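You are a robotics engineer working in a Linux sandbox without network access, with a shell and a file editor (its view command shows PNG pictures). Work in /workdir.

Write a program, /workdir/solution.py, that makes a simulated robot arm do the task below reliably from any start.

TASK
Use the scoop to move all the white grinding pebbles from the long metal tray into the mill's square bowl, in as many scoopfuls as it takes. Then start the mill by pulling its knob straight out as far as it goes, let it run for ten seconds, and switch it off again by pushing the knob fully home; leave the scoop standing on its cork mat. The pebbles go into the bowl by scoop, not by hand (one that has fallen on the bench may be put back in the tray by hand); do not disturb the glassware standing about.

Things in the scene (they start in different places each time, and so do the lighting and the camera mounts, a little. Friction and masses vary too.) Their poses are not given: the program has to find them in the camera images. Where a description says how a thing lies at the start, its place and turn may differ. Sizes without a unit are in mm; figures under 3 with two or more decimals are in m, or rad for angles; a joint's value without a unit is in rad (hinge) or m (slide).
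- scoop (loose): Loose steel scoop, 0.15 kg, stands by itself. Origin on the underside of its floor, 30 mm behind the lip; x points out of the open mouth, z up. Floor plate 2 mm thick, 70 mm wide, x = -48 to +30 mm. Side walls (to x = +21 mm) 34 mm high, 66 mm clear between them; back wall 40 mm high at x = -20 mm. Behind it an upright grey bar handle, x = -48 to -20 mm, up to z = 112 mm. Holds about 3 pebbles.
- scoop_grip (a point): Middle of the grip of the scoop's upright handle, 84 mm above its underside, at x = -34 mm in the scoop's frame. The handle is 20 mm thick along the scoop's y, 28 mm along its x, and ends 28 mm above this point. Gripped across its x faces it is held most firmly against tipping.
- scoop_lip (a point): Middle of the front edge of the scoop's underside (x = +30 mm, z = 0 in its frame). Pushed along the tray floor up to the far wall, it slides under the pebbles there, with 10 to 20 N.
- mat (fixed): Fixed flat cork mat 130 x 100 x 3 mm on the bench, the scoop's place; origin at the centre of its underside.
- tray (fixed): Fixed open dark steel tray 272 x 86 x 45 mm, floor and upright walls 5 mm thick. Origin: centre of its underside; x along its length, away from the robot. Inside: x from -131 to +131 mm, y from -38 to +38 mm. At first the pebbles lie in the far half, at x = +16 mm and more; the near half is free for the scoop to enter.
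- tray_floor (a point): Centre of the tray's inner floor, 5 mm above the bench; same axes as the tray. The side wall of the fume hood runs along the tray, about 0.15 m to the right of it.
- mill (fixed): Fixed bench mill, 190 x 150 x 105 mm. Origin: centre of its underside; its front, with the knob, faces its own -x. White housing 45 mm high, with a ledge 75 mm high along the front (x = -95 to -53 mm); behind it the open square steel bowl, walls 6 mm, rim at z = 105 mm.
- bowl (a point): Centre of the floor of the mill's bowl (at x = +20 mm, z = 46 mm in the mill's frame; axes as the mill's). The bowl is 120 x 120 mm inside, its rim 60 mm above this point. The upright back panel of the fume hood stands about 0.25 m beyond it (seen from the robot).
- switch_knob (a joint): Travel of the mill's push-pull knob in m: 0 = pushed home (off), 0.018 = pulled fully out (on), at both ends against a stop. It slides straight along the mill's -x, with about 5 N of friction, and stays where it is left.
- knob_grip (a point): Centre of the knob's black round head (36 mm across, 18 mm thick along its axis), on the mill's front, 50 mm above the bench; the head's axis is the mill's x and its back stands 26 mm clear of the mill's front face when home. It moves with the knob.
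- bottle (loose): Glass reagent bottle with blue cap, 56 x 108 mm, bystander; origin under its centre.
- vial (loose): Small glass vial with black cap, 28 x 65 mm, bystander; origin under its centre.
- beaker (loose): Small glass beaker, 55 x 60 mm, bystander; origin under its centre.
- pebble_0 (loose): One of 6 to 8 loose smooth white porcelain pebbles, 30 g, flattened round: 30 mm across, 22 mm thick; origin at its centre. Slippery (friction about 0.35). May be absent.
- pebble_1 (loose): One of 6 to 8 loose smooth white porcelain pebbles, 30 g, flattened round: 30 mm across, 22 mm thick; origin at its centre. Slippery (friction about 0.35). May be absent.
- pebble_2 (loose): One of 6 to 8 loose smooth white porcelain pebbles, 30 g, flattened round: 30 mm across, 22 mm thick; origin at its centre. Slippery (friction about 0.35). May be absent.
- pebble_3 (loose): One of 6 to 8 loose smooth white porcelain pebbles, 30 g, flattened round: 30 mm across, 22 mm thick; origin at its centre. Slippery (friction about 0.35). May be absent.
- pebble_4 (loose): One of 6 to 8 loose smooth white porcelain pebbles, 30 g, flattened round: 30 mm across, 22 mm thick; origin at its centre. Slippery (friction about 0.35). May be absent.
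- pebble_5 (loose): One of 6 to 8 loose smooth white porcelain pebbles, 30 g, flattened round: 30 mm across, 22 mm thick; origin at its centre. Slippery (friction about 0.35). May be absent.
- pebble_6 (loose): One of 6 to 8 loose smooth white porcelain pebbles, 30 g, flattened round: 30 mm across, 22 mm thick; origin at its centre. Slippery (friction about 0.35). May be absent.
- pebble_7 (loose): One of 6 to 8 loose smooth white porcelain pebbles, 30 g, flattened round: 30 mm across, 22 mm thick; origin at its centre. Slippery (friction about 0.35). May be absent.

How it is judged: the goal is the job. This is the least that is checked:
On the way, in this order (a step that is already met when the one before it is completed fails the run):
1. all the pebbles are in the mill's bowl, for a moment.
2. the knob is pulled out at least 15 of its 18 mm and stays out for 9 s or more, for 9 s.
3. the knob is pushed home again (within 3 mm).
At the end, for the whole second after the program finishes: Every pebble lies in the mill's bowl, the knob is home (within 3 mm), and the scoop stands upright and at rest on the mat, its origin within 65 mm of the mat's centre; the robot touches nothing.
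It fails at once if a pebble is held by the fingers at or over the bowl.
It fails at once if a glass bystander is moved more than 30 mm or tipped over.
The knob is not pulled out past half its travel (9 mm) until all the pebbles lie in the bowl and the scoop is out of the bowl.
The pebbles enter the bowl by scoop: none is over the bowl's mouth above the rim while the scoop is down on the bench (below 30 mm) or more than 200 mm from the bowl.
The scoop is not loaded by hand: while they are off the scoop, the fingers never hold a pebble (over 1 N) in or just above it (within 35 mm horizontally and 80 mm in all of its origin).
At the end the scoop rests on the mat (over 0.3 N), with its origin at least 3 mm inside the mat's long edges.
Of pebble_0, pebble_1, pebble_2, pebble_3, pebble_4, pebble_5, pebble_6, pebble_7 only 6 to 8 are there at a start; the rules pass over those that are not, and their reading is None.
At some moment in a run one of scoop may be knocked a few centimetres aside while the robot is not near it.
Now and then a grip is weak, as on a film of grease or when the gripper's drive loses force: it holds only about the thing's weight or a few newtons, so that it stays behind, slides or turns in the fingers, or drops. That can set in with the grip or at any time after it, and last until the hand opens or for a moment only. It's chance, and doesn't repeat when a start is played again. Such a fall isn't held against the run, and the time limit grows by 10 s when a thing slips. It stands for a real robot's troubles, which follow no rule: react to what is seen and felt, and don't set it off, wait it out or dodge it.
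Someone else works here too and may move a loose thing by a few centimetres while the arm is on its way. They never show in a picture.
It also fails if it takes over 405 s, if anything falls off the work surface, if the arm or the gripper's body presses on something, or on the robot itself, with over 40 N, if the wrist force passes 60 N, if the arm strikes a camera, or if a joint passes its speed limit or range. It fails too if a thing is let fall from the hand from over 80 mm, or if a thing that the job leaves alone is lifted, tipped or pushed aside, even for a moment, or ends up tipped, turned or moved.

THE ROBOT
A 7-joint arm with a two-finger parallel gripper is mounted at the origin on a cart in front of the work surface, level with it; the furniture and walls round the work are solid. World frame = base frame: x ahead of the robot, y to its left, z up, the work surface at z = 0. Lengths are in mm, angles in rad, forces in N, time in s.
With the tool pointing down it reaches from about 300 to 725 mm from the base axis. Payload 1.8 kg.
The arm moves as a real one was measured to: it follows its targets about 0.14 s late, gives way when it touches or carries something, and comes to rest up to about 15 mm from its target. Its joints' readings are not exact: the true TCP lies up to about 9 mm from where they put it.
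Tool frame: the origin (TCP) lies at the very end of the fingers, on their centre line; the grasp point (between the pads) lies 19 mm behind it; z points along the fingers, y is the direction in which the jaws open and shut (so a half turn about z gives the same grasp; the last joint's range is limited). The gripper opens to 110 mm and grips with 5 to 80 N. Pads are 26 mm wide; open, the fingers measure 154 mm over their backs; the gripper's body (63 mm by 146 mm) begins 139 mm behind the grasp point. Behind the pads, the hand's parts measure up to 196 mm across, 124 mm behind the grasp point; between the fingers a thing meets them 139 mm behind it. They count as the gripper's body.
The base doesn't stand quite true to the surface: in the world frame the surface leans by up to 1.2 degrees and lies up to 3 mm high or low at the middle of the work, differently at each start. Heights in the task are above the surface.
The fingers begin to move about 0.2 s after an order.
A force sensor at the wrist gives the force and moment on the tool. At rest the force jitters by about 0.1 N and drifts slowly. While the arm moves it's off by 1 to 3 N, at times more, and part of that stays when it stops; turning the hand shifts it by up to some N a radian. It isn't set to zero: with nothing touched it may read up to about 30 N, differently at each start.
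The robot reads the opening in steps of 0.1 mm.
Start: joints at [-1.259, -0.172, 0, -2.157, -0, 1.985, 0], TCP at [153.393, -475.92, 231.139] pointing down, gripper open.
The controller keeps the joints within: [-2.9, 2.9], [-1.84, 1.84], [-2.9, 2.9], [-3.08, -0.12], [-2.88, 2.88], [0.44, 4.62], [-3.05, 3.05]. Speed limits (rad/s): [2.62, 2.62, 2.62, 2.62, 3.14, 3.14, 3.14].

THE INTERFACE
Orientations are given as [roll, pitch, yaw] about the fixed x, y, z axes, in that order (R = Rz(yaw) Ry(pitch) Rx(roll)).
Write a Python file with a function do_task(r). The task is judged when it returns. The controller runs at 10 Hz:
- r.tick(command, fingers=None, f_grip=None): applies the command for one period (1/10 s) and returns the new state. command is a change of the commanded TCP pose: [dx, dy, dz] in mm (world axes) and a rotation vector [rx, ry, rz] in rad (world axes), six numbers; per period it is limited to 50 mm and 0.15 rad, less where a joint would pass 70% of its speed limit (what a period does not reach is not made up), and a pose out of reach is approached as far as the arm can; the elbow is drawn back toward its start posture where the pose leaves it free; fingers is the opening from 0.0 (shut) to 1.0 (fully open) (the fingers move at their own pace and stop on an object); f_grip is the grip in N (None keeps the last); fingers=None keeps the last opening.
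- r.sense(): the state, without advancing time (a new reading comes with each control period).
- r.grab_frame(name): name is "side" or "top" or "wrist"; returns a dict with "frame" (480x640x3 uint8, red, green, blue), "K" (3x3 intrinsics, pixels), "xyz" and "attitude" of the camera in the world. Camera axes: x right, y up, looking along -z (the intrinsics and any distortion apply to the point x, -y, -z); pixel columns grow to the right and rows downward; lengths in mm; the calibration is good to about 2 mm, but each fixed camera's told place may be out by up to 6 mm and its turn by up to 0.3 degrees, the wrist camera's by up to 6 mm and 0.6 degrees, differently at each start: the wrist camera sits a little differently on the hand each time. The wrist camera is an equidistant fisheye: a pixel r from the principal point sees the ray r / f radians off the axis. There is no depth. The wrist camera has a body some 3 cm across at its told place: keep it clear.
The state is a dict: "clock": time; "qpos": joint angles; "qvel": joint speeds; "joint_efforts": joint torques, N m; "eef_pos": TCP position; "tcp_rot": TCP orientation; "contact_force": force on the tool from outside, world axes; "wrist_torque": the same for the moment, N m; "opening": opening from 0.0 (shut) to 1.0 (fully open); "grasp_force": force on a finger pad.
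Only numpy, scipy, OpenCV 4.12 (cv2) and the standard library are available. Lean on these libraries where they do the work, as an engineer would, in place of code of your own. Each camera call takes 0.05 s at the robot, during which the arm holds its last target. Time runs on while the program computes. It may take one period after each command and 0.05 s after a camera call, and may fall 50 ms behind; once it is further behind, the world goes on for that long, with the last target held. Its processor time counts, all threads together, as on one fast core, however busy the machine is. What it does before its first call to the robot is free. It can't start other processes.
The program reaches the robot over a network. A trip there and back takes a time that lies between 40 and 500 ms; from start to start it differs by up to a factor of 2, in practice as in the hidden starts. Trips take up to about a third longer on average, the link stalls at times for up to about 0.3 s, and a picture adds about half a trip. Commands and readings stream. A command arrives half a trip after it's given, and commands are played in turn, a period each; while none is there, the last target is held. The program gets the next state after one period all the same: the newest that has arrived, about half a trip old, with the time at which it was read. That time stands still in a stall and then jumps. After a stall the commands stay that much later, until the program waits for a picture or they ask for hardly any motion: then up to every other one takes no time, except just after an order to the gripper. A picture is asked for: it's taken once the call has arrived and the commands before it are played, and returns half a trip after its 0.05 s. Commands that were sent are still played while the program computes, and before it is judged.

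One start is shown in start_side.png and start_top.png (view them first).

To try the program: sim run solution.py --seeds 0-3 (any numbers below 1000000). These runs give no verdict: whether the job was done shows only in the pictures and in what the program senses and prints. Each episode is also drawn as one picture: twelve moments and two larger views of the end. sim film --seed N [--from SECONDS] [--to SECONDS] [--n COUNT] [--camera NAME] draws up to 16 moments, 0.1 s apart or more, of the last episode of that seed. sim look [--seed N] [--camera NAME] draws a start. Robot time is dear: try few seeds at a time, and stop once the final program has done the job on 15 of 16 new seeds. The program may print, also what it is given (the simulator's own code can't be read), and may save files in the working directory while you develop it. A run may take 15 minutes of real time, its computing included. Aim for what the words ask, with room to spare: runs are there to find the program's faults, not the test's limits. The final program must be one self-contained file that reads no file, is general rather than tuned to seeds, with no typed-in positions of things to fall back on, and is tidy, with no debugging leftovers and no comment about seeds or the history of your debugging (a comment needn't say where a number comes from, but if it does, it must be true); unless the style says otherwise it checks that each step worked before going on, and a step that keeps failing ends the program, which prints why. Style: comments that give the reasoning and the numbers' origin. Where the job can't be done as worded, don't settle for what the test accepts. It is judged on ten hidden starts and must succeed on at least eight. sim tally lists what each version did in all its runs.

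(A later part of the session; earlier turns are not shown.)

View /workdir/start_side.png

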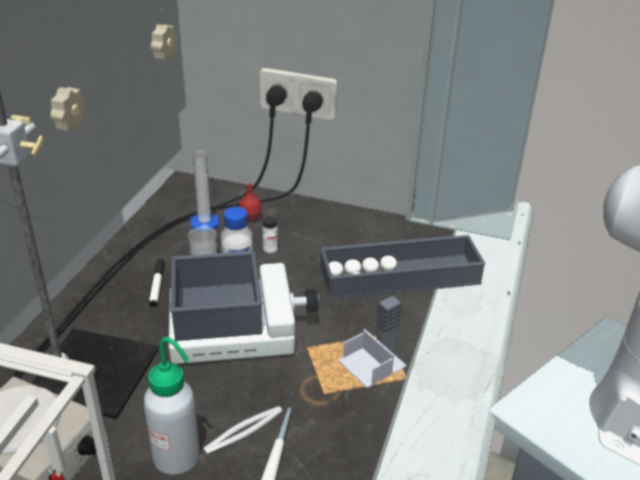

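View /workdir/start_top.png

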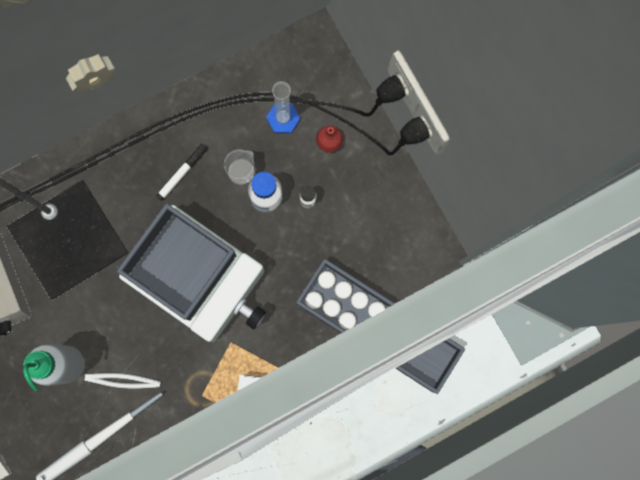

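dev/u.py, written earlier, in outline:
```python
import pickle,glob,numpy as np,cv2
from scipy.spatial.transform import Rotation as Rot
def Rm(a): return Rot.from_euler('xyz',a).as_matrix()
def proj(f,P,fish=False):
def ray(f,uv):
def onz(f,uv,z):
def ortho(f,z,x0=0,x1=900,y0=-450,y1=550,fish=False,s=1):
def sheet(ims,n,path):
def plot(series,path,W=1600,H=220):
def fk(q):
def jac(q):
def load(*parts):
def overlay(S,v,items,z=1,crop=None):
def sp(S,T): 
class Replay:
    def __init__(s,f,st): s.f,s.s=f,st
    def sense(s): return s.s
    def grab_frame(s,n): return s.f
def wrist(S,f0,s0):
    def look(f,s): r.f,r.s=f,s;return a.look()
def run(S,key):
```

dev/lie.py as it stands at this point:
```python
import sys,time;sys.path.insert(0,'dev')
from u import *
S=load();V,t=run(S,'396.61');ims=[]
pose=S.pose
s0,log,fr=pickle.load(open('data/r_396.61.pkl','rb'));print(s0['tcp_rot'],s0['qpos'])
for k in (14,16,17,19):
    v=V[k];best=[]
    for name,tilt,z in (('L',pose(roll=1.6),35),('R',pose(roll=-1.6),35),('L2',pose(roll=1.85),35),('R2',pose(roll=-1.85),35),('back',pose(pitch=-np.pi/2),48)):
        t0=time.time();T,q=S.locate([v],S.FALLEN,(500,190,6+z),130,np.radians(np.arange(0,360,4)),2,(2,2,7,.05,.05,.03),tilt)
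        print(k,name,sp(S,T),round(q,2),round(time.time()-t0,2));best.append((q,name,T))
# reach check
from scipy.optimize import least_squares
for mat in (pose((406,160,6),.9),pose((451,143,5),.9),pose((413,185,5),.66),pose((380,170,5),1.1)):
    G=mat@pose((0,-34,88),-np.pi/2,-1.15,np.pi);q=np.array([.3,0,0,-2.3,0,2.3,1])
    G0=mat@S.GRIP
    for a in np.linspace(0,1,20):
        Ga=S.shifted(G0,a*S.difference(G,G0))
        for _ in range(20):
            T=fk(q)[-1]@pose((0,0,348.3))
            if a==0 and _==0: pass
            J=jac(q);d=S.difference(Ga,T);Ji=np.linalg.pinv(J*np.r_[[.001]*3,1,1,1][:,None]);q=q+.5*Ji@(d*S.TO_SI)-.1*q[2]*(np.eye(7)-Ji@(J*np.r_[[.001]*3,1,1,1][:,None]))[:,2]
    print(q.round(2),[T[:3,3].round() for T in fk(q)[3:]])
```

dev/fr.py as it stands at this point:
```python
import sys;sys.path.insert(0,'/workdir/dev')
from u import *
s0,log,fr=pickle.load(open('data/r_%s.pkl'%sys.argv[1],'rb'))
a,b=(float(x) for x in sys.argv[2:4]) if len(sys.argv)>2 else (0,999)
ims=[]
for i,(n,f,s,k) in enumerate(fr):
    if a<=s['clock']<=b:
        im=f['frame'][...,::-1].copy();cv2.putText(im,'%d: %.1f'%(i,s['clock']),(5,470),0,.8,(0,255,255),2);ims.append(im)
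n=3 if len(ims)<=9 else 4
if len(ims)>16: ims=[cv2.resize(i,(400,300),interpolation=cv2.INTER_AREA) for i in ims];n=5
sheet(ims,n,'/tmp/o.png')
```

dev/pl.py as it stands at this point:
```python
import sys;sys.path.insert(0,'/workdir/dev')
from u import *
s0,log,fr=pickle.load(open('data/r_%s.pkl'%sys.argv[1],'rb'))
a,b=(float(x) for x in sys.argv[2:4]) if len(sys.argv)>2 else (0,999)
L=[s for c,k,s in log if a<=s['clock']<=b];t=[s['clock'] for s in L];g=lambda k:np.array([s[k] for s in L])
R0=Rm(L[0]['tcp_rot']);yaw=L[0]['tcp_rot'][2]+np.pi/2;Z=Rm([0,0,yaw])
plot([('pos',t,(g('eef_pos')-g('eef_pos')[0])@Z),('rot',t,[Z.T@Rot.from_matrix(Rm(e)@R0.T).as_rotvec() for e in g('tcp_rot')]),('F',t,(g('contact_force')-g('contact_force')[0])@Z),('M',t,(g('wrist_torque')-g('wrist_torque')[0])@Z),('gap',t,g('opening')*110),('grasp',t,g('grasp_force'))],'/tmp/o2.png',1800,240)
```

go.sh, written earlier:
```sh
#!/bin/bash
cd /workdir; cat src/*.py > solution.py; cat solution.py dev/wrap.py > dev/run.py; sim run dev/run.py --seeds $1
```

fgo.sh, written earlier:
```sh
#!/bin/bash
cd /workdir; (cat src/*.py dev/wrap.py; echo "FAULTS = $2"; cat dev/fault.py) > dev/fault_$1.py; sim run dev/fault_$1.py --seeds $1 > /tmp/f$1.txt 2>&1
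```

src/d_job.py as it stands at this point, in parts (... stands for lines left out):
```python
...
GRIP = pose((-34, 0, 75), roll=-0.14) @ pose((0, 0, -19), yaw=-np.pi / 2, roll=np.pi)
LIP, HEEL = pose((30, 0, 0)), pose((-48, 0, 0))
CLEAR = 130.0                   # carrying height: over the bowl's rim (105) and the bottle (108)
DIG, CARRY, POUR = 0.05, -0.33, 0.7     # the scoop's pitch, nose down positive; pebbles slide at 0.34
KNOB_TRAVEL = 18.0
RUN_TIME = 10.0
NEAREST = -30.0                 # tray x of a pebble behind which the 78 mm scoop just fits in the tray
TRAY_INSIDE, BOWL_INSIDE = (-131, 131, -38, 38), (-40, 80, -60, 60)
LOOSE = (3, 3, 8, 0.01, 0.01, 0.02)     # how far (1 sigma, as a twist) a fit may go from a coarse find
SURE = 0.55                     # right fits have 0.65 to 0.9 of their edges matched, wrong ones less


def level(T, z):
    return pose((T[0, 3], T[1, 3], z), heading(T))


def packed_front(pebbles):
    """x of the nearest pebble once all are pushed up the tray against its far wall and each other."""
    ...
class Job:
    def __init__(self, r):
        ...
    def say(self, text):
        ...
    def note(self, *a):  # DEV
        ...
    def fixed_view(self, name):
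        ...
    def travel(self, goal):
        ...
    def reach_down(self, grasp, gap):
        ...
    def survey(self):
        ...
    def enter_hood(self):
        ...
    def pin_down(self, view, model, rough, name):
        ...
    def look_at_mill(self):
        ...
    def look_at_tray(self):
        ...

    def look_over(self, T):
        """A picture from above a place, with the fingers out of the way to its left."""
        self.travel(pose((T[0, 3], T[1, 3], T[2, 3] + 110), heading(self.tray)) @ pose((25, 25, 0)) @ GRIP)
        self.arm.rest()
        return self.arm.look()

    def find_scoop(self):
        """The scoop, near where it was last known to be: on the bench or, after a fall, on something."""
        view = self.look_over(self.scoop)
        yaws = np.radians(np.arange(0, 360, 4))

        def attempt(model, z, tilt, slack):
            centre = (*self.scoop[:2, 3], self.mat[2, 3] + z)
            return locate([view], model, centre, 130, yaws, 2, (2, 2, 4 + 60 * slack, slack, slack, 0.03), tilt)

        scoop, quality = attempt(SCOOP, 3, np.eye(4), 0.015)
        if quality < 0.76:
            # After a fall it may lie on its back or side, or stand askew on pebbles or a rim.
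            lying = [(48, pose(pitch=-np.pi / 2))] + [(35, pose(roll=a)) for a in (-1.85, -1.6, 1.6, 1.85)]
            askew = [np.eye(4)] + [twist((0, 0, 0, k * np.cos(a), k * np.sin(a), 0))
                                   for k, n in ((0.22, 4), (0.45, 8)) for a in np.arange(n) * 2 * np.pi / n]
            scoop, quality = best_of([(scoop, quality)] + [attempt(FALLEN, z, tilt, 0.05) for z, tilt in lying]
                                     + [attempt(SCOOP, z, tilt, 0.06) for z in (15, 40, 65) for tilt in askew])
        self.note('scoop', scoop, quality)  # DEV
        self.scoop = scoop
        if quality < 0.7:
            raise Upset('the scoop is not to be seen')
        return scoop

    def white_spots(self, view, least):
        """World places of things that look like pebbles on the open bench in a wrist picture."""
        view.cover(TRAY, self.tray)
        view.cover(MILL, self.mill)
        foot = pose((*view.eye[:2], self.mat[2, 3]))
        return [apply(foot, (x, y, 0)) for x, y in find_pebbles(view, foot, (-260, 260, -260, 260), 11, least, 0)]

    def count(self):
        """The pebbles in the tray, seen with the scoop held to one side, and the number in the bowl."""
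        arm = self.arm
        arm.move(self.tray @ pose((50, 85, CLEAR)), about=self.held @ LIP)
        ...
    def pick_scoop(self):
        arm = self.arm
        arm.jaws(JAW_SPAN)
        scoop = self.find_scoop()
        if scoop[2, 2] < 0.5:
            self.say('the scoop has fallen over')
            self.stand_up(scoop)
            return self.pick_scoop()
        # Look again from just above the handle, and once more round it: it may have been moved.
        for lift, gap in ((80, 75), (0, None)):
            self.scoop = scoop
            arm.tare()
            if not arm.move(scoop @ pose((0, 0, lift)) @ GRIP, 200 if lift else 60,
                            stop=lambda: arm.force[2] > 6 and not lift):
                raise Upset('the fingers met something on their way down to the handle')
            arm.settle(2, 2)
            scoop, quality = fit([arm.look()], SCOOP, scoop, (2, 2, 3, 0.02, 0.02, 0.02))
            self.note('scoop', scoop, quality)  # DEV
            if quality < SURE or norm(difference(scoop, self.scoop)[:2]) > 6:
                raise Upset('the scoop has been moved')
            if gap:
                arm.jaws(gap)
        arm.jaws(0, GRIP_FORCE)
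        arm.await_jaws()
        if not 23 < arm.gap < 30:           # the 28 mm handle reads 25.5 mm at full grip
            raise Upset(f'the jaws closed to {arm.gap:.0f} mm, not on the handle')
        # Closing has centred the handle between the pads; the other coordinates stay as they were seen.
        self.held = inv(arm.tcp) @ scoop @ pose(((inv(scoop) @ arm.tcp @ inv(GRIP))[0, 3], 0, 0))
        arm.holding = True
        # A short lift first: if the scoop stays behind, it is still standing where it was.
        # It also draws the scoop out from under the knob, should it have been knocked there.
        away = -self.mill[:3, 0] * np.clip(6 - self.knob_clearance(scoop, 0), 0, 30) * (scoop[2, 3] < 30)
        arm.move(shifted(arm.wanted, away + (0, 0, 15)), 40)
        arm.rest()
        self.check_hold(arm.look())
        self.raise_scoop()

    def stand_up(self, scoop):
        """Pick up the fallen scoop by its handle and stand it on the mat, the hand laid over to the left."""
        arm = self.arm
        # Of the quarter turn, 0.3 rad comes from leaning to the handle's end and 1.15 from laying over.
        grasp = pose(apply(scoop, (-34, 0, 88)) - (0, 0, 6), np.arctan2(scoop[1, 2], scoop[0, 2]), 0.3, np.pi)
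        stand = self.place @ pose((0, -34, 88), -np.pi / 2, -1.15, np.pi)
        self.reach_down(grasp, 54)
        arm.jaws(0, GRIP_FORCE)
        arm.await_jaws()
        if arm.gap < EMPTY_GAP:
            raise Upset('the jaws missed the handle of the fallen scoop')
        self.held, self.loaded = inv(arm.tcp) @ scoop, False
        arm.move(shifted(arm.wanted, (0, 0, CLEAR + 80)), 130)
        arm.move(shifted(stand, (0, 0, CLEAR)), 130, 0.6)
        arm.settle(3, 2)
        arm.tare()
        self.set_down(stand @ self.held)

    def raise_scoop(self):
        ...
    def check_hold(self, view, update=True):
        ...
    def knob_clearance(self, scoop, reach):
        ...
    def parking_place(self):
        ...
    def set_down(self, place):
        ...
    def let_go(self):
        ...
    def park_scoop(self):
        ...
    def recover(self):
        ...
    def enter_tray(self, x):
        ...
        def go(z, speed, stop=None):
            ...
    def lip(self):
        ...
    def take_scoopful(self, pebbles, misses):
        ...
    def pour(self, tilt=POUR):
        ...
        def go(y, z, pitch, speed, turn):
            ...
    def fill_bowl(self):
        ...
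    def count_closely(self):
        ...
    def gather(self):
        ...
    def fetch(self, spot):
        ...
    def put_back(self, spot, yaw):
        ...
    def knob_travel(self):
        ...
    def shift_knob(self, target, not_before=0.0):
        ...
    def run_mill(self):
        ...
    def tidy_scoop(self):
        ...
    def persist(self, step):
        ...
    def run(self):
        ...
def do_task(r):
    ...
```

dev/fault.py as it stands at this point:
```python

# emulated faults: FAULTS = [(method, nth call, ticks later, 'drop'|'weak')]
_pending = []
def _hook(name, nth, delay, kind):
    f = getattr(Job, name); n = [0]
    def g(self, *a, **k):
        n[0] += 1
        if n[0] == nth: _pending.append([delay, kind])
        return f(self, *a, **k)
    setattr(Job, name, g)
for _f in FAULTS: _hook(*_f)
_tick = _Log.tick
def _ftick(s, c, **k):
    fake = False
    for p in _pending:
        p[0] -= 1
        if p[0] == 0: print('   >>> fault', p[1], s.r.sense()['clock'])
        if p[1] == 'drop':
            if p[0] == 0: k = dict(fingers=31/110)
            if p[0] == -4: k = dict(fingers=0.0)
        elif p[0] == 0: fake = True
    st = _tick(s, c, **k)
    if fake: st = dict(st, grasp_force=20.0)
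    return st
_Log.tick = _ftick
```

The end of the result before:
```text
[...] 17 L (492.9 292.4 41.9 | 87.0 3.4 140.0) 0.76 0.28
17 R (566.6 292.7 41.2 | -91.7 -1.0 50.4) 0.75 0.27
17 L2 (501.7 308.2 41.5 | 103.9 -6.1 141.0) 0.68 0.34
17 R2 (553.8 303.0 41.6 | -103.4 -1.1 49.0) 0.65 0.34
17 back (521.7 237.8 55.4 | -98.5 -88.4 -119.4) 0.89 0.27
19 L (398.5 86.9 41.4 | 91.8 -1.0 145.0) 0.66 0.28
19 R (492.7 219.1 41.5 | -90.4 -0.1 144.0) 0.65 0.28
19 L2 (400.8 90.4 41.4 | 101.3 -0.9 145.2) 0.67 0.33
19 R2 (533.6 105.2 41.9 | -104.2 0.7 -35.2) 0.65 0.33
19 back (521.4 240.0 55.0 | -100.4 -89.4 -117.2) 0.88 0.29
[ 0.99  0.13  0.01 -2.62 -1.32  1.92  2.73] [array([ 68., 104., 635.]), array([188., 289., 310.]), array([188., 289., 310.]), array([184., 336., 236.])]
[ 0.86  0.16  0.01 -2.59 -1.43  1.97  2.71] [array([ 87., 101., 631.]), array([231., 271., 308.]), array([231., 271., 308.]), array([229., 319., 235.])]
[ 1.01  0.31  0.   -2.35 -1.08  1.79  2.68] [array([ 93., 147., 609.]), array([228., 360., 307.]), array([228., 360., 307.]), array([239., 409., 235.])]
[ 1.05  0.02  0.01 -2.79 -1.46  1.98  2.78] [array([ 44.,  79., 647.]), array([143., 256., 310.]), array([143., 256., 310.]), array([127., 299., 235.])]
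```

```bash
cd /workdir; python3 - <<'E'
p='src/d_job.py'; s=open(p).read()
old=s[s.index("    def find_scoop"):s.index("    def white_spots")]
new='''    def find_scoop(self):
        """The scoop, near where it was last known to be; a doubtful find gets a second look."""
        for _ in range(2):
            self.scoop, quality = self.spot_scoop(self.look_over(self.scoop))
            self.note('scoop', self.scoop, quality)  # DEV
            if quality > PLAIN:
                break
        if quality < 0.68:
            raise Upset('the scoop is not to be seen')
        return self.scoop

    def spot_scoop(self, view):
        def attempt(model, z, tilt, slack):
            centre, yaws = (*self.scoop[:2, 3], self.mat[2, 3] + z), np.radians(np.arange(0, 360, 4))
            return locate([view], model, centre, 130, yaws, 2, (2, 2, 4 + 60 * slack, slack, slack, 0.03), tilt)

        fits = [attempt(SCOOP, 3, np.eye(4), 0.015)]
        if fits[0][1] < PLAIN:
            # After a fall it may stand askew on pebbles or a rim, or lie on the bench on its back or side.
            askew = [np.eye(4)] + [twist((0, 0, 0, k * np.cos(a), k * np.sin(a), 0))
                                   for k, n in ((0.22, 4), (0.45, 8)) for a in np.arange(n) * 2 * np.pi / n]
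            fits += [attempt(SCOOP, z, tilt, 0.06) for z in (15, 40, 65) for tilt in askew]
            view.cover(TRAY, self.tray)
            view.cover(MILL, self.mill)
            lying = [(48, pose(pitch=-np.pi / 2))] + [(35, pose(roll=a)) for a in (-1.85, -1.6, 1.6, 1.85)]
            fits += [attempt(FALLEN, z, tilt, 0.05) for z, tilt in lying]
        return best_of(fits)

'''
s=s.replace(old,new)
s=s.replace('''wrong ones less
''','''wrong ones less
PLAIN = 0.78                    # the best of a wide search can be wrong and still reach 0.75
''')
s=s.replace("stand = self.place @ pose((0, -34, 88), -np.pi / 2, -1.15, np.pi)","stand = pose(self.place[:3, 3], heading(self.tray) - 0.25) @ pose((0, -34, 88), -np.pi / 2, -1.15, np.pi)")
open(p,'w').write(s)
E
cat > dev/lie.py <<'E'
import sys,time;sys.path.insert(0,'dev')
from u import *
S=load();V,t=run(S,'396.61');ims=[]
pose=S.pose
for k in (14,15,16,17,19):
    v=V[k];best=[];v.cover(S.TRAY,tw(S,470.1,22.9,9.7,-.8,-.8,55.1));v.cover(S.MILL,tw(S,502.5,350,8.7,0,-.9,50.4))
    for name,tilt,z in (('L',pose(roll=1.6),35),('R',pose(roll=-1.6),35),('L2',pose(roll=1.85),35),('R2',pose(roll=-1.85),35),('back',pose(pitch=-np.pi/2),48)):
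        t0=time.time();T,q=S.locate([v],S.FALLEN,(500,190,6+z),130,np.radians(np.arange(0,360,4)),2,(2,2,7,.05,.05,.03),tilt)
        print(k,name,sp(S,T),round(q,2),round(time.time()-t0,2));best.append((q,name,T))
E
python3 dev/lie.py;  grep -h ' scoop \[' /tmp/run*.txt /tmp/f3[013].txt | awk '{print $NF}' | sort -n | head -20 | xargs
```

```text
14 L (525.0 252.1 42.0 | 91.9 3.5 52.4) 0.67 0.28
14 R (489.9 222.5 41.2 | -90.5 1.3 142.6) 0.59 0.27
14 L2 (380.4 127.2 41.4 | 106.9 -0.7 141.2) 0.68 0.33
14 R2 (436.4 198.2 38.8 | -108.6 1.7 142.2) 0.76 0.31
14 back (519.6 240.6 54.8 | 23.3 -86.6 119.5) 0.74 0.27
15 L (463.0 202.1 40.7 | 94.5 -0.0 -42.1) 0.58 0.28
15 R (448.1 214.2 40.4 | -95.7 0.2 142.2) 0.64 0.29
15 L2 (431.1 191.9 41.4 | 106.7 0.3 143.6) 0.72 0.33
15 R2 (488.2 164.4 41.5 | -105.3 1.0 -39.9) 0.63 0.32
15 back (521.0 241.1 55.0 | -35.3 -86.0 177.9) 0.84 0.27
16 L (532.9 245.4 41.1 | 88.7 0.4 52.2) 0.64 0.3
16 R (570.0 182.3 42.2 | -91.4 3.8 51.4) 0.71 0.28
16 L2 (524.1 251.9 45.6 | 102.8 0.5 52.5) 0.69 0.33
16 R2 (508.2 238.6 45.4 | -104.9 0.5 -128.3) 0.69 0.32
16 back (521.2 240.2 54.9 | -103.0 -89.5 -114.6) 0.88 0.28
17 L (533.3 242.8 41.8 | 89.6 0.8 51.3) 0.61 0.27
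17 R (570.8 180.3 41.5 | -90.4 0.2 52.4) 0.71 0.27
17 L2 (524.0 250.1 45.2 | 105.9 -0.0 52.1) 0.65 0.32
17 R2 (486.9 206.2 40.0 | -111.6 -2.4 140.9) 0.61 0.35
17 back (521.7 237.7 55.5 | -96.8 -88.4 -121.1) 0.88 0.3
19 L (525.9 193.6 41.4 | 89.4 2.6 -38.1) 0.64 0.31
19 R (570.9 181.0 41.5 | -90.8 4.3 51.0) 0.65 0.29
19 L2 (524.2 250.9 44.0 | 104.6 -0.5 52.6) 0.64 0.34
19 R2 (512.6 235.0 44.1 | -103.5 0.5 -128.4) 0.65 0.36
19 back (521.3 239.9 54.9 | -79.0 -89.5 -138.4) 0.87 0.29
0.71 0.72 0.74 0.75 0.77 0.78 0.79 0.79 0.8 0.81 0.81 0.81 0.81 0.82 0.82 0.82 0.82 0.82 0.83 0.83
```

```bash
cd /workdir; grep -h -B1 -E ' scoop \[.* 0\.(7[0-9]?|8[01]?)$' /tmp/run*.txt /tmp/f3[013].txt | cut -c1-110
```

```text
          16.3 scoop [397.4 149.7   9.6   0.    0.1  78.5] 0.9
          19.2 scoop [397.8 148.7   8.7   0.2   0.1  78.6] 0.81
--
          14.6 scoop [395.1 180.6  11.7  -0.7   0.2  60.1] 0.88
          16.1 scoop [395.1 179.9  11.3  -0.6   0.3  60.4] 0.81
          19.2 scoop [395.2 179.4  10.9  -0.3   0.3  60.4] 0.81
--
          98.7 scoop [335.9 188.7  11.4   0.4  -0.8 -44.9] 0.82
          103.5 scoop [334.5 189.3   9.3   1.2  -2.  -45.3] 0.71
          106.8 scoop [334.8 189.4   6.7   1.   -2.9 -45.4] 0.78
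--
          90.5 set [ 1.7 -2.1  1.2 -0.2 -0.4  0. ] [-1.72, -0.68, 5.96]
          94.4 scoop [405.8 190.   12.7  -0.7   0.9  42.9] 0.81
--
    121.7 s: the knob is -0.2 mm out
          127.0 scoop [346.2 187.2  11.3  -0.1   0.4  37.8] 0.8
--
          128.7 scoop [345.4 187.1  12.3  -0.6   0.9  37.7] 0.85
          130.3 scoop [345.9 186.8  12.9  -0.5  -0.2  37.5] 0.74
          132.8 scoop [346.2 186.   13.7   0.6   0.9  37.3] 0.79
--
    128.3 s: the knob is -0.5 mm out
          133.9 scoop [444.3 166.5   8.1   1.1   0.6  56.6] 0.79
--
    133.9 s: the scoop is out of its place
          135.8 scoop [444.8 166.7   8.4   0.1   1.1  56.4] 0.72
          139.2 scoop [445.2 165.4  10.3   1.    0.5  55.9] 0.75
          143.4 scoop [444.8 165.1   7.5   4.2   2.   56.5] 0.77
```

```bash
cd /workdir; python3 - <<'E'
p='src/d_job.py'; s=open(p).read()
old=s[s.index("    def find_scoop"):s.index("    def white_spots")]
new='''    def find_scoop(self):
        """The scoop, near where it was last known to be; a doubtful find gets a second look."""
        def attempt(model, z, tilt, slack):
            centre, yaws = (*self.scoop[:2, 3], self.mat[2, 3] + z), np.radians(np.arange(0, 360, 4))
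            return locate([view], model, centre, 130, yaws, 2, (2, 2, 4 + 60 * slack, slack, slack, 0.03), tilt)

        # After a fall it may stand askew on pebbles or a rim, or lie on the bench on its back or side.
        askew = [np.eye(4)] + [twist((0, 0, 0, k * np.cos(a), k * np.sin(a), 0))
                               for k, n in ((0.22, 4), (0.45, 8)) for a in np.arange(n) * 2 * np.pi / n]
        lying = [(48, pose(pitch=-np.pi / 2))] + [(35, pose(roll=a)) for a in (-1.85, -1.6, 1.6, 1.85)]
        # Wrong fits reach a quality of 0.70 standing and 0.76 lying; right ones mostly pass 0.8.
        for _ in range(2):
            view = self.look_over(self.scoop)
            scoop, quality = attempt(SCOOP, 3, np.eye(4), 0.015)
            if quality < 0.72:
                scoop, quality = best_of([attempt(SCOOP, z, tilt, 0.06) for z in (10, 35, 60) for tilt in askew]
                                         + [attempt(FALLEN, z, tilt, 0.05) for z, tilt in lying])
            self.note('scoop', scoop, quality)  # DEV
            self.scoop = scoop
            if quality >= (0.72 if scoop[2, 2] > 0.5 else 0.78):
                return scoop
        raise Upset('the scoop is not to be seen')

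'''
s=s.replace(old,new)
s=s.replace('''PLAIN = 0.78                    # the best of a wide search can be wrong and still reach 0.75
''','')
open(p,'w').write(s)
E
dev/fgo.sh 32 "[('pour',1,12,'drop')]"; cut -c1-170 /tmp/f32.txt
```

```text
seed 32: ran (241.72 s, 12.79 s of it while the program computed)
  peaks (forces smoothed over 0.04 s; joint_speed as a share of its limit): {'wrist_N': 16.71, 'joint_speed': 0.52}; upsets: ['scoop knocked at 56.6 s']
  printed:
          0.0 fixed [461.5  28.4   0.9   0.1  -0.4  55. ] [495.2 351.7   2.5   0.4  -0.4  50.5] [395.3 164.1   0.    0.    0.    0. ]
          8.7 mill [502.4 349.9   9.1   0.   -0.8  50.4] 0.76
          12.0 tray [468.9  24.9   8.4  -0.7  -0.6  54.8] 0.87
     12.0 s: 7 pebbles in the tray
          14.2 mat [406.9 159.8   6.7   0.   -0.1  52. ] 0.95
          16.3 scoop [402.5 174.3  10.7  -0.4  -1.   77.6] 0.83
          20.0 scoop [402.5 173.9   9.3  -0.3  -1.3  78. ] 0.86
          24.4 scoop [402.3 173.4   9.2  -0.3  -1.3  77.8] 0.85
          27.0 held [-0.2  0.2 -0.1  0.9  0.1  0.4] 0.89
     30.2 s: 7 in the tray, 0 in the bowl
          30.2 pebbles [[117.0, -21.0], [117.0, 18.0], [18.0, -25.0], [82.0, -21.0], [50.0, -21.0], [18.0, 21.0], [50.0, 18.0]]
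          34.1 held [-0.1 -0.2 -0.1 -0.4  0.2 -0. ] 0.82
          34.1 tray [469.8  23.    9.3  -0.4  -0.5  54.9] 0.8
          40.0 down [-3.9 -2.5  3.4 -0.5  2.2  0.2] [-0.97, -0.47, 5.39]
          46.7 pushed 10.0 58.27 [53.7  0.4  5.5  0.1  3.2  0.2]
          51.0 held [-0.  -0.  -1.1  0.1  0.1  0. ] 0.83
       >>> fault drop 53.4417
     53.9 s: the grip on the scoop gave way
          59.9 scoop [574.1 290.1  40.7  94.7  19.5  18.3] 0.84
     59.9 s: the scoop has fallen over
          91.9 set [ 3.9 -4.5 -9.4  0.1 -0.4  0.1] [-0.93, -0.2, 2.32]
          97.2 scoop [455.8 168.4  10.9  -0.6   0.9  40.2] 0.88
          101.0 scoop [456.2 167.5  10.4   0.3  -1.1  39.9] 0.84
          103.7 scoop [455.9 166.8   9.5   0.1  -1.4  40. ] 0.81
    105.1 s: the grip on the scoop gave way
          109.8 scoop [457.8 168.9  10.7  -0.7   1.5  40. ] 0.88
          113.3 scoop [457.6 168.4  10.5   0.3  -0.9  39.5] 0.85
          116.0 scoop [457.3 167.8   9.7   0.5  -1.1  39.9] 0.8
          118.7 held [-0.3 -2.1 -1.2 -0.7  0.4 -0.3] 0.79
    122.2 s: 7 in the tray, 0 in the bowl
          122.2 pebbles [[121.0, -25.0], [119.0, 19.0], [38.0, -23.0], [85.0, 26.0], [52.0, 27.0], [96.0, -6.0], [66.0, -2.0]]
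          126.2 held [-0.2 -2.5 -1.3 -0.8  0.3 -0.7] 0.82
          126.2 tray [469.7  23.5   9.   -0.3  -0.5  55.1] 0.81
          134.0 down [17.8 -1.6  4.6 -0.5  2.2  0.2] [-0.79, -0.09, 5.28]
          139.1 pushed 10.0 73.63 [54.6  1.7  5.6  0.2  3.7  0.3]
          142.7 pushed 10.0 73.63 [54.2  0.2  5.8  0.3  3.8  0.3]
          147.3 pushed 13.0 73.63 [57.3  4.1  5.9  0.5  3.6  0.3]
          150.6 pushed 20.0 73.63 [74.2 -2.3  5.3  0.1  3.  -0.2]
          154.9 held [-0.1 -1.9 -1.6 -0.1  0.2 -0.4] 0.81
          161.8 poured [0.83, 0.14, 0.04, -2.1, -0.92, 2.19, 0.53]
    166.0 s: 4 in the tray, 3 in the bowl
          166.0 pebbles [[121.0, -26.0], [121.0, 19.0], [88.0, 27.0], [97.0, -5.0]]
          170.0 held [ 0.  -2.3 -1.3 -0.7  0.3 -0.7] 0.84
          170.0 tray [469.6  24.2   8.4  -0.2  -0.5  55.1] 0.83
          175.5 down [62.9 -2.9  5.3 -0.6  2.4  0. ] [-1.71, -0.39, 6.75]
          179.8 pushed 10.0 119.09 [122.1   1.6   5.2   0.2   2.6  -0.1]
          184.0 held [ 0.1 -2.  -1.8 -0.2  0.2 -0.6] 0.67
          190.9 poured [0.82, 0.13, 0.04, -2.1, -0.93, 2.2, 0.53]
    195.4 s: 0 in the tray, 7 in the bowl
          195.4 pebbles []
          202.0 set [ 4.4 -3.9  1.2 -0.5 -0.8  0. ] [-1.52, -0.65, 7.16]
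          206.2 scoop [412.6 162.1   8.5  -0.9   1.   51.3] 0.84
          206.2 parked [ 5.3 -3.1  1.8 -0.4  1.3 -0.8] [5.71, 2.28, -1.19, -0.02, 0.01, -0.01]
          209.5 mill [502.2 350.    9.   -0.2  -0.7  50.5] 0.75
          215.9 knob gap 30.25 [-0.07, -0.56, 0.51]
          221.2 arrived 218.38
    222.8 s: the knob is 18.2 mm out
          227.9 knob gap 30.25 [1.08, -1.12, -0.26]
          233.0 arrived 230.41
    234.7 s: the knob is 0.0 mm out
          240.1 scoop [412.5 161.9   9.5  -0.6   1.3  51.5] 0.84
          240.1 parked [ 5.1 -3.2  2.8  0.   1.4 -0.5] [5.66, 2.06, -0.15, -0.02, 0.02, -0.01]
    240.1 s: done: the pebbles are in the bowl, the mill has run and is off, the scoop is on its mat
    KEY 396.61
seed 32 drawn, picture: /workdir/pics/film_57_32.png
1 run
```

```bash
cd /workdir; sim film --seed 32 --from 54 --to 96 --n 16 | tail -1;  python3 dev/fr.py 396.61 55 100; python3 dev/pl.py 396.61 59 96
```

View /tmp/o2.png

```text
picture: /workdir/pics/part_3_32.png
```

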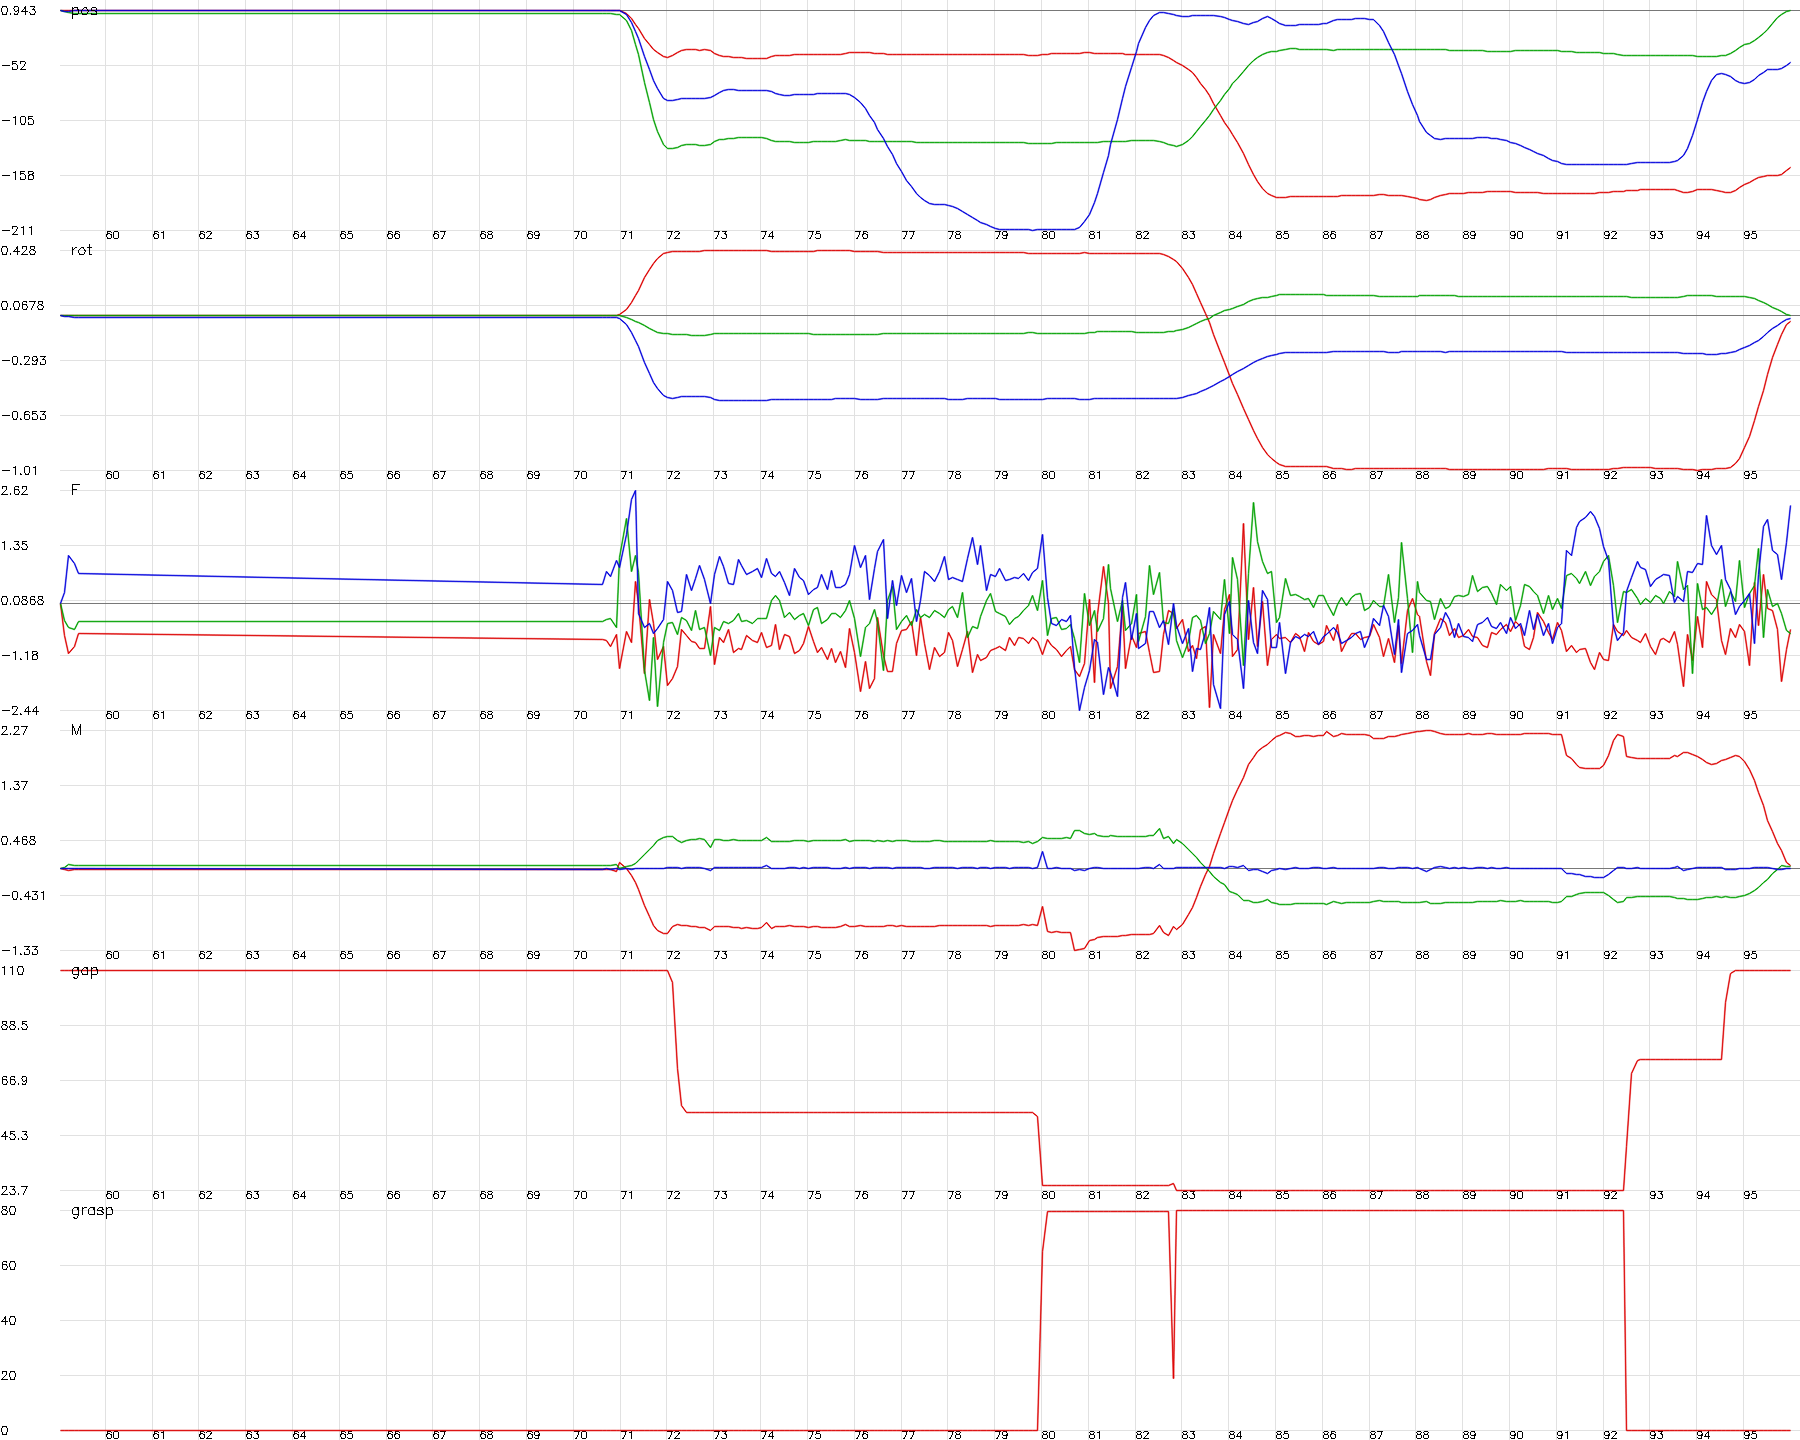

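View /workdir/pics/part_3_32.png

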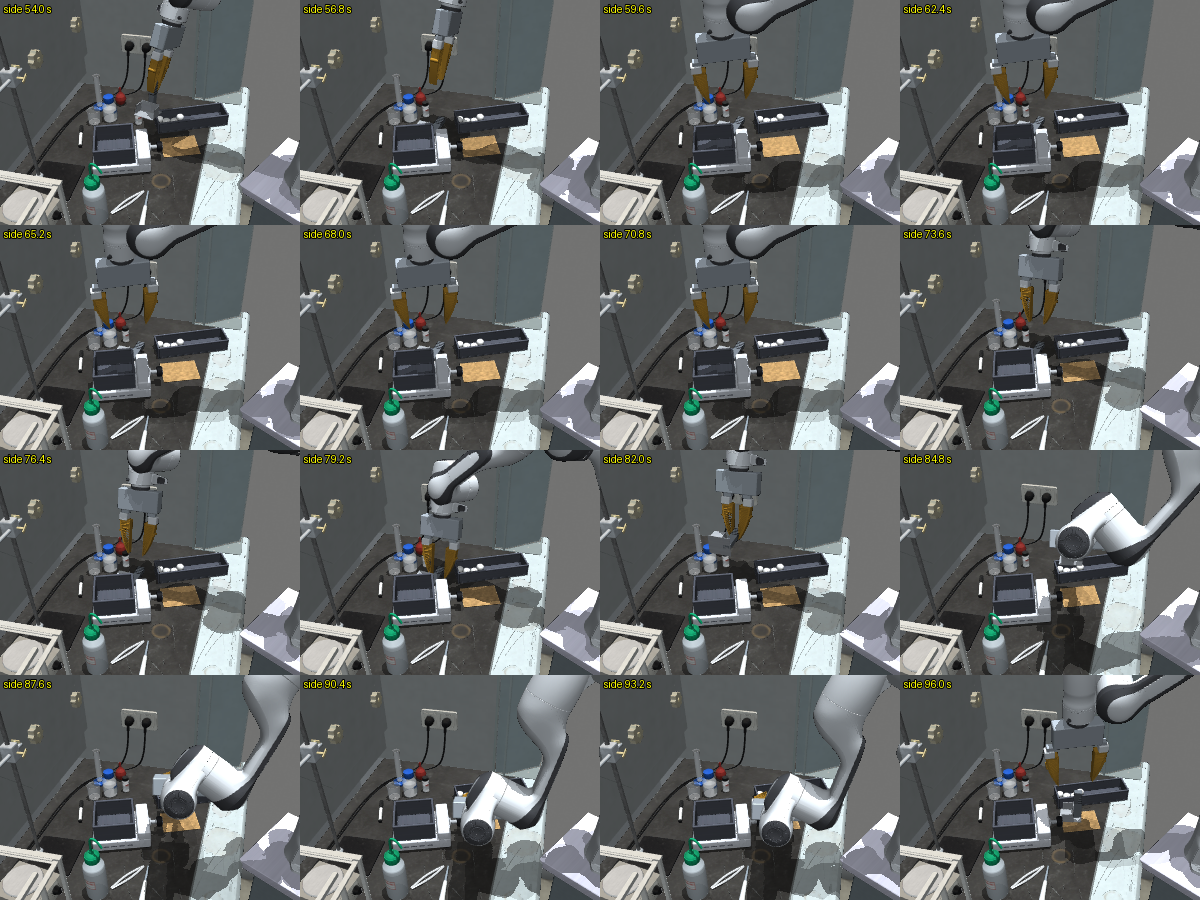

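```bash
cd /workdir; python3 - <<'E'
p='src/d_job.py'; s=open(p).read()
s=s.replace('''            self.stand_up(scoop)
            return self.pick_scoop()
''','''            self.stand_up(scoop)
            scoop = self.find_scoop()
        if scoop[2, 2] < 0.5:
            raise Upset('the scoop has fallen over again')
''')
open(p,'w').write(s)
p='dev/fault.py'; s=open(p).read()
s=s.replace("""        if n[0] == nth: _pending""","""        if n[0] == nth and kind == 'spill':
            L = self.held @ LIP
            self.arm.move(self.tray @ pose((*delay, 140), pitch=CARRY), about=L)
            self.arm.move(self.tray @ pose((*delay, 60), pitch=0.1), 80, about=L)
            self.arm.move(self.tray @ pose((*delay, 25), pitch=0.5), 60, 0.3, about=L); self.arm.wait(8)
            self.arm.move(self.tray @ pose((*delay, 140), pitch=0), 80, about=L)
        elif n[0] == nth: _pending""")
open(p,'w').write(s)
E
dev/fgo.sh 34 "[('pour',2,(100,100),'spill')]"; cut -c1-170 /tmp/f34.txt | grep -v -e held -e ' tray \[' -e down
```

```text
seed 34: ran (386.18 s, 3.71 s of it while the program computed)
  peaks (forces smoothed over 0.04 s; joint_speed as a share of its limit): {'wrist_N': 23.63, 'joint_speed': 0.42}
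  printed:
          0.0 fixed [511.5  66.6  -4.8  -0.3   0.   56.6] [489.4 349.6  -3.6   0.4   0.5  55. ] [383.1 158.3   0.    0.    0.    0. ]
          8.6 mill [495.1 356.7   6.4   0.1  -0.3  55.2] 0.72
     11.8 s: 7 pebbles in the tray
          14.2 mat [402.6 159.4   4.7   0.   -0.   51.1] 0.92
          16.4 scoop [419.9 165.1   8.3  -0.3  -0.5 102.4] 0.92
          20.4 scoop [420.2 163.7   7.3   0.1  -0.5 102.5] 0.85
          23.0 scoop [420.2 163.5   7.2   0.5  -0.1 102.6] 0.85
     28.7 s: 7 in the tray, 0 in the bowl
          28.7 pebbles [[115.0, -21.0], [116.0, 18.0], [19.0, -24.0], [83.0, -22.0], [50.0, -21.0], [51.0, 15.0], [83.0, 16.0]]
          45.0 pushed 10.0 58.18 [56.2  1.5  4.8  0.1  3.  -0. ]
          56.3 poured [0.83, 0.12, 0.07, -2.12, -0.92, 2.22, 0.47]
     60.8 s: 6 in the tray, 1 in the bowl
          60.8 pebbles [[121.0, -19.0], [119.0, 20.0], [91.0, -19.0], [57.0, 23.0], [87.0, 16.0], [63.0, -8.0]]
          75.2 pushed 10.0 89.1 [96.2 -0.8  5.4 -0.4  2.5 -0. ]
          92.4 poured [0.84, 0.12, 0.04, -2.11, -0.9, 2.21, 0.44]
     96.9 s: 2 in the tray, 1 in the bowl
          96.9 pebbles [[119.0, 23.0], [120.0, -6.0]]
          110.0 pushed 10.0 132.0 [131.1   2.6   5.4   0.2   2.9  -0.1]
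          121.2 poured [0.79, 0.1, 0.07, -2.13, -0.92, 2.24, 0.45]
    125.7 s: 0 in the tray, 3 in the bowl
          125.7 pebbles []
          132.3 poured [0.9, 0.16, 0.03, -2.12, -1.08, 2.14, 0.61]
    137.1 s: 0 in the tray, 3 in the bowl
          137.1 pebbles []
          143.7 set [ 4.9  3.7  0.9 -0.1 -0.6  0.3] [-2.64, -0.28, 8.78]
          157.8 stray [497.67, 220.26, 4.71] 0.01 1.55
          169.1 caught 22.63
    177.6 s: a stray pebble is back in the tray
          182.3 stray [575.2, 246.86, 4.71] 0.0 2.06
          195.5 caught 25.75
    203.6 s: a stray pebble is back in the tray
          208.8 stray [391.53, 272.4, 4.71] 0.04 0.88
          219.6 caught 0.46
          223.0 mill [495.  357.4   6.3   0.3  -0.5  55.3] 0.72
          227.2 stray [391.65, 272.79, 4.71] 0.06 0.86
          238.4 caught 0.46
          245.0 stray [392.3, 272.56, 4.71] 0.07 0.86
          255.3 caught 0.46
          259.8 scoop [402.3 164.5   8.8   0.2  -0.3  51.5] 0.88
          262.4 scoop [402.6 164.1   7.9   0.6  -0.5  51.4] 0.89
          266.5 scoop [402.5 164.1   6.9   1.1  -0.4  51.3] 0.9
    272.1 s: 1 in the tray, 3 in the bowl
          272.1 pebbles [[48.0, -1.0]]
          288.9 pushed 10.0 132.0 [124.1   1.    5.8  -0.2   3.8   0. ]
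          292.9 pushed 10.0 132.0 [123.8  -2.5   5.9   0.1   3.4  -0.4]
          297.4 pushed 13.0 132.0 [124.1   3.1   6.    0.4   3.6   0. ]
          302.9 pushed 20.0 132.0 [124.9  -2.5   6.2   0.1   3.3  -0.2]
          314.2 poured [0.79, 0.11, 0.06, -2.13, -0.94, 2.25, 0.45]
    318.4 s: 0 in the tray, 5 in the bowl
          318.4 pebbles []
          325.0 set [ 4.7  3.4  1.  -0.2 -0.7  0.3] [-2.4, -0.19, 8.2]
          339.4 stray [392.16, 273.11, 4.71] 0.05 0.88
          349.3 caught 0.46
          352.6 mill [494.9 357.2   6.8   0.4  -0.5  55.3] 0.73
          356.6 stray [392.28, 272.78, 4.71] 0.07 0.86
          366.9 caught 0.46
          373.4 stray [392.36, 272.89, 4.71] 0.06 0.86
          383.2 caught 0.46
    stopped: pebbles are missing, or lie where the hand cannot get at them
    KEY 422.41
seed 34 drawn, picture: /workdir/pics/film_58_34.png
1 run
```

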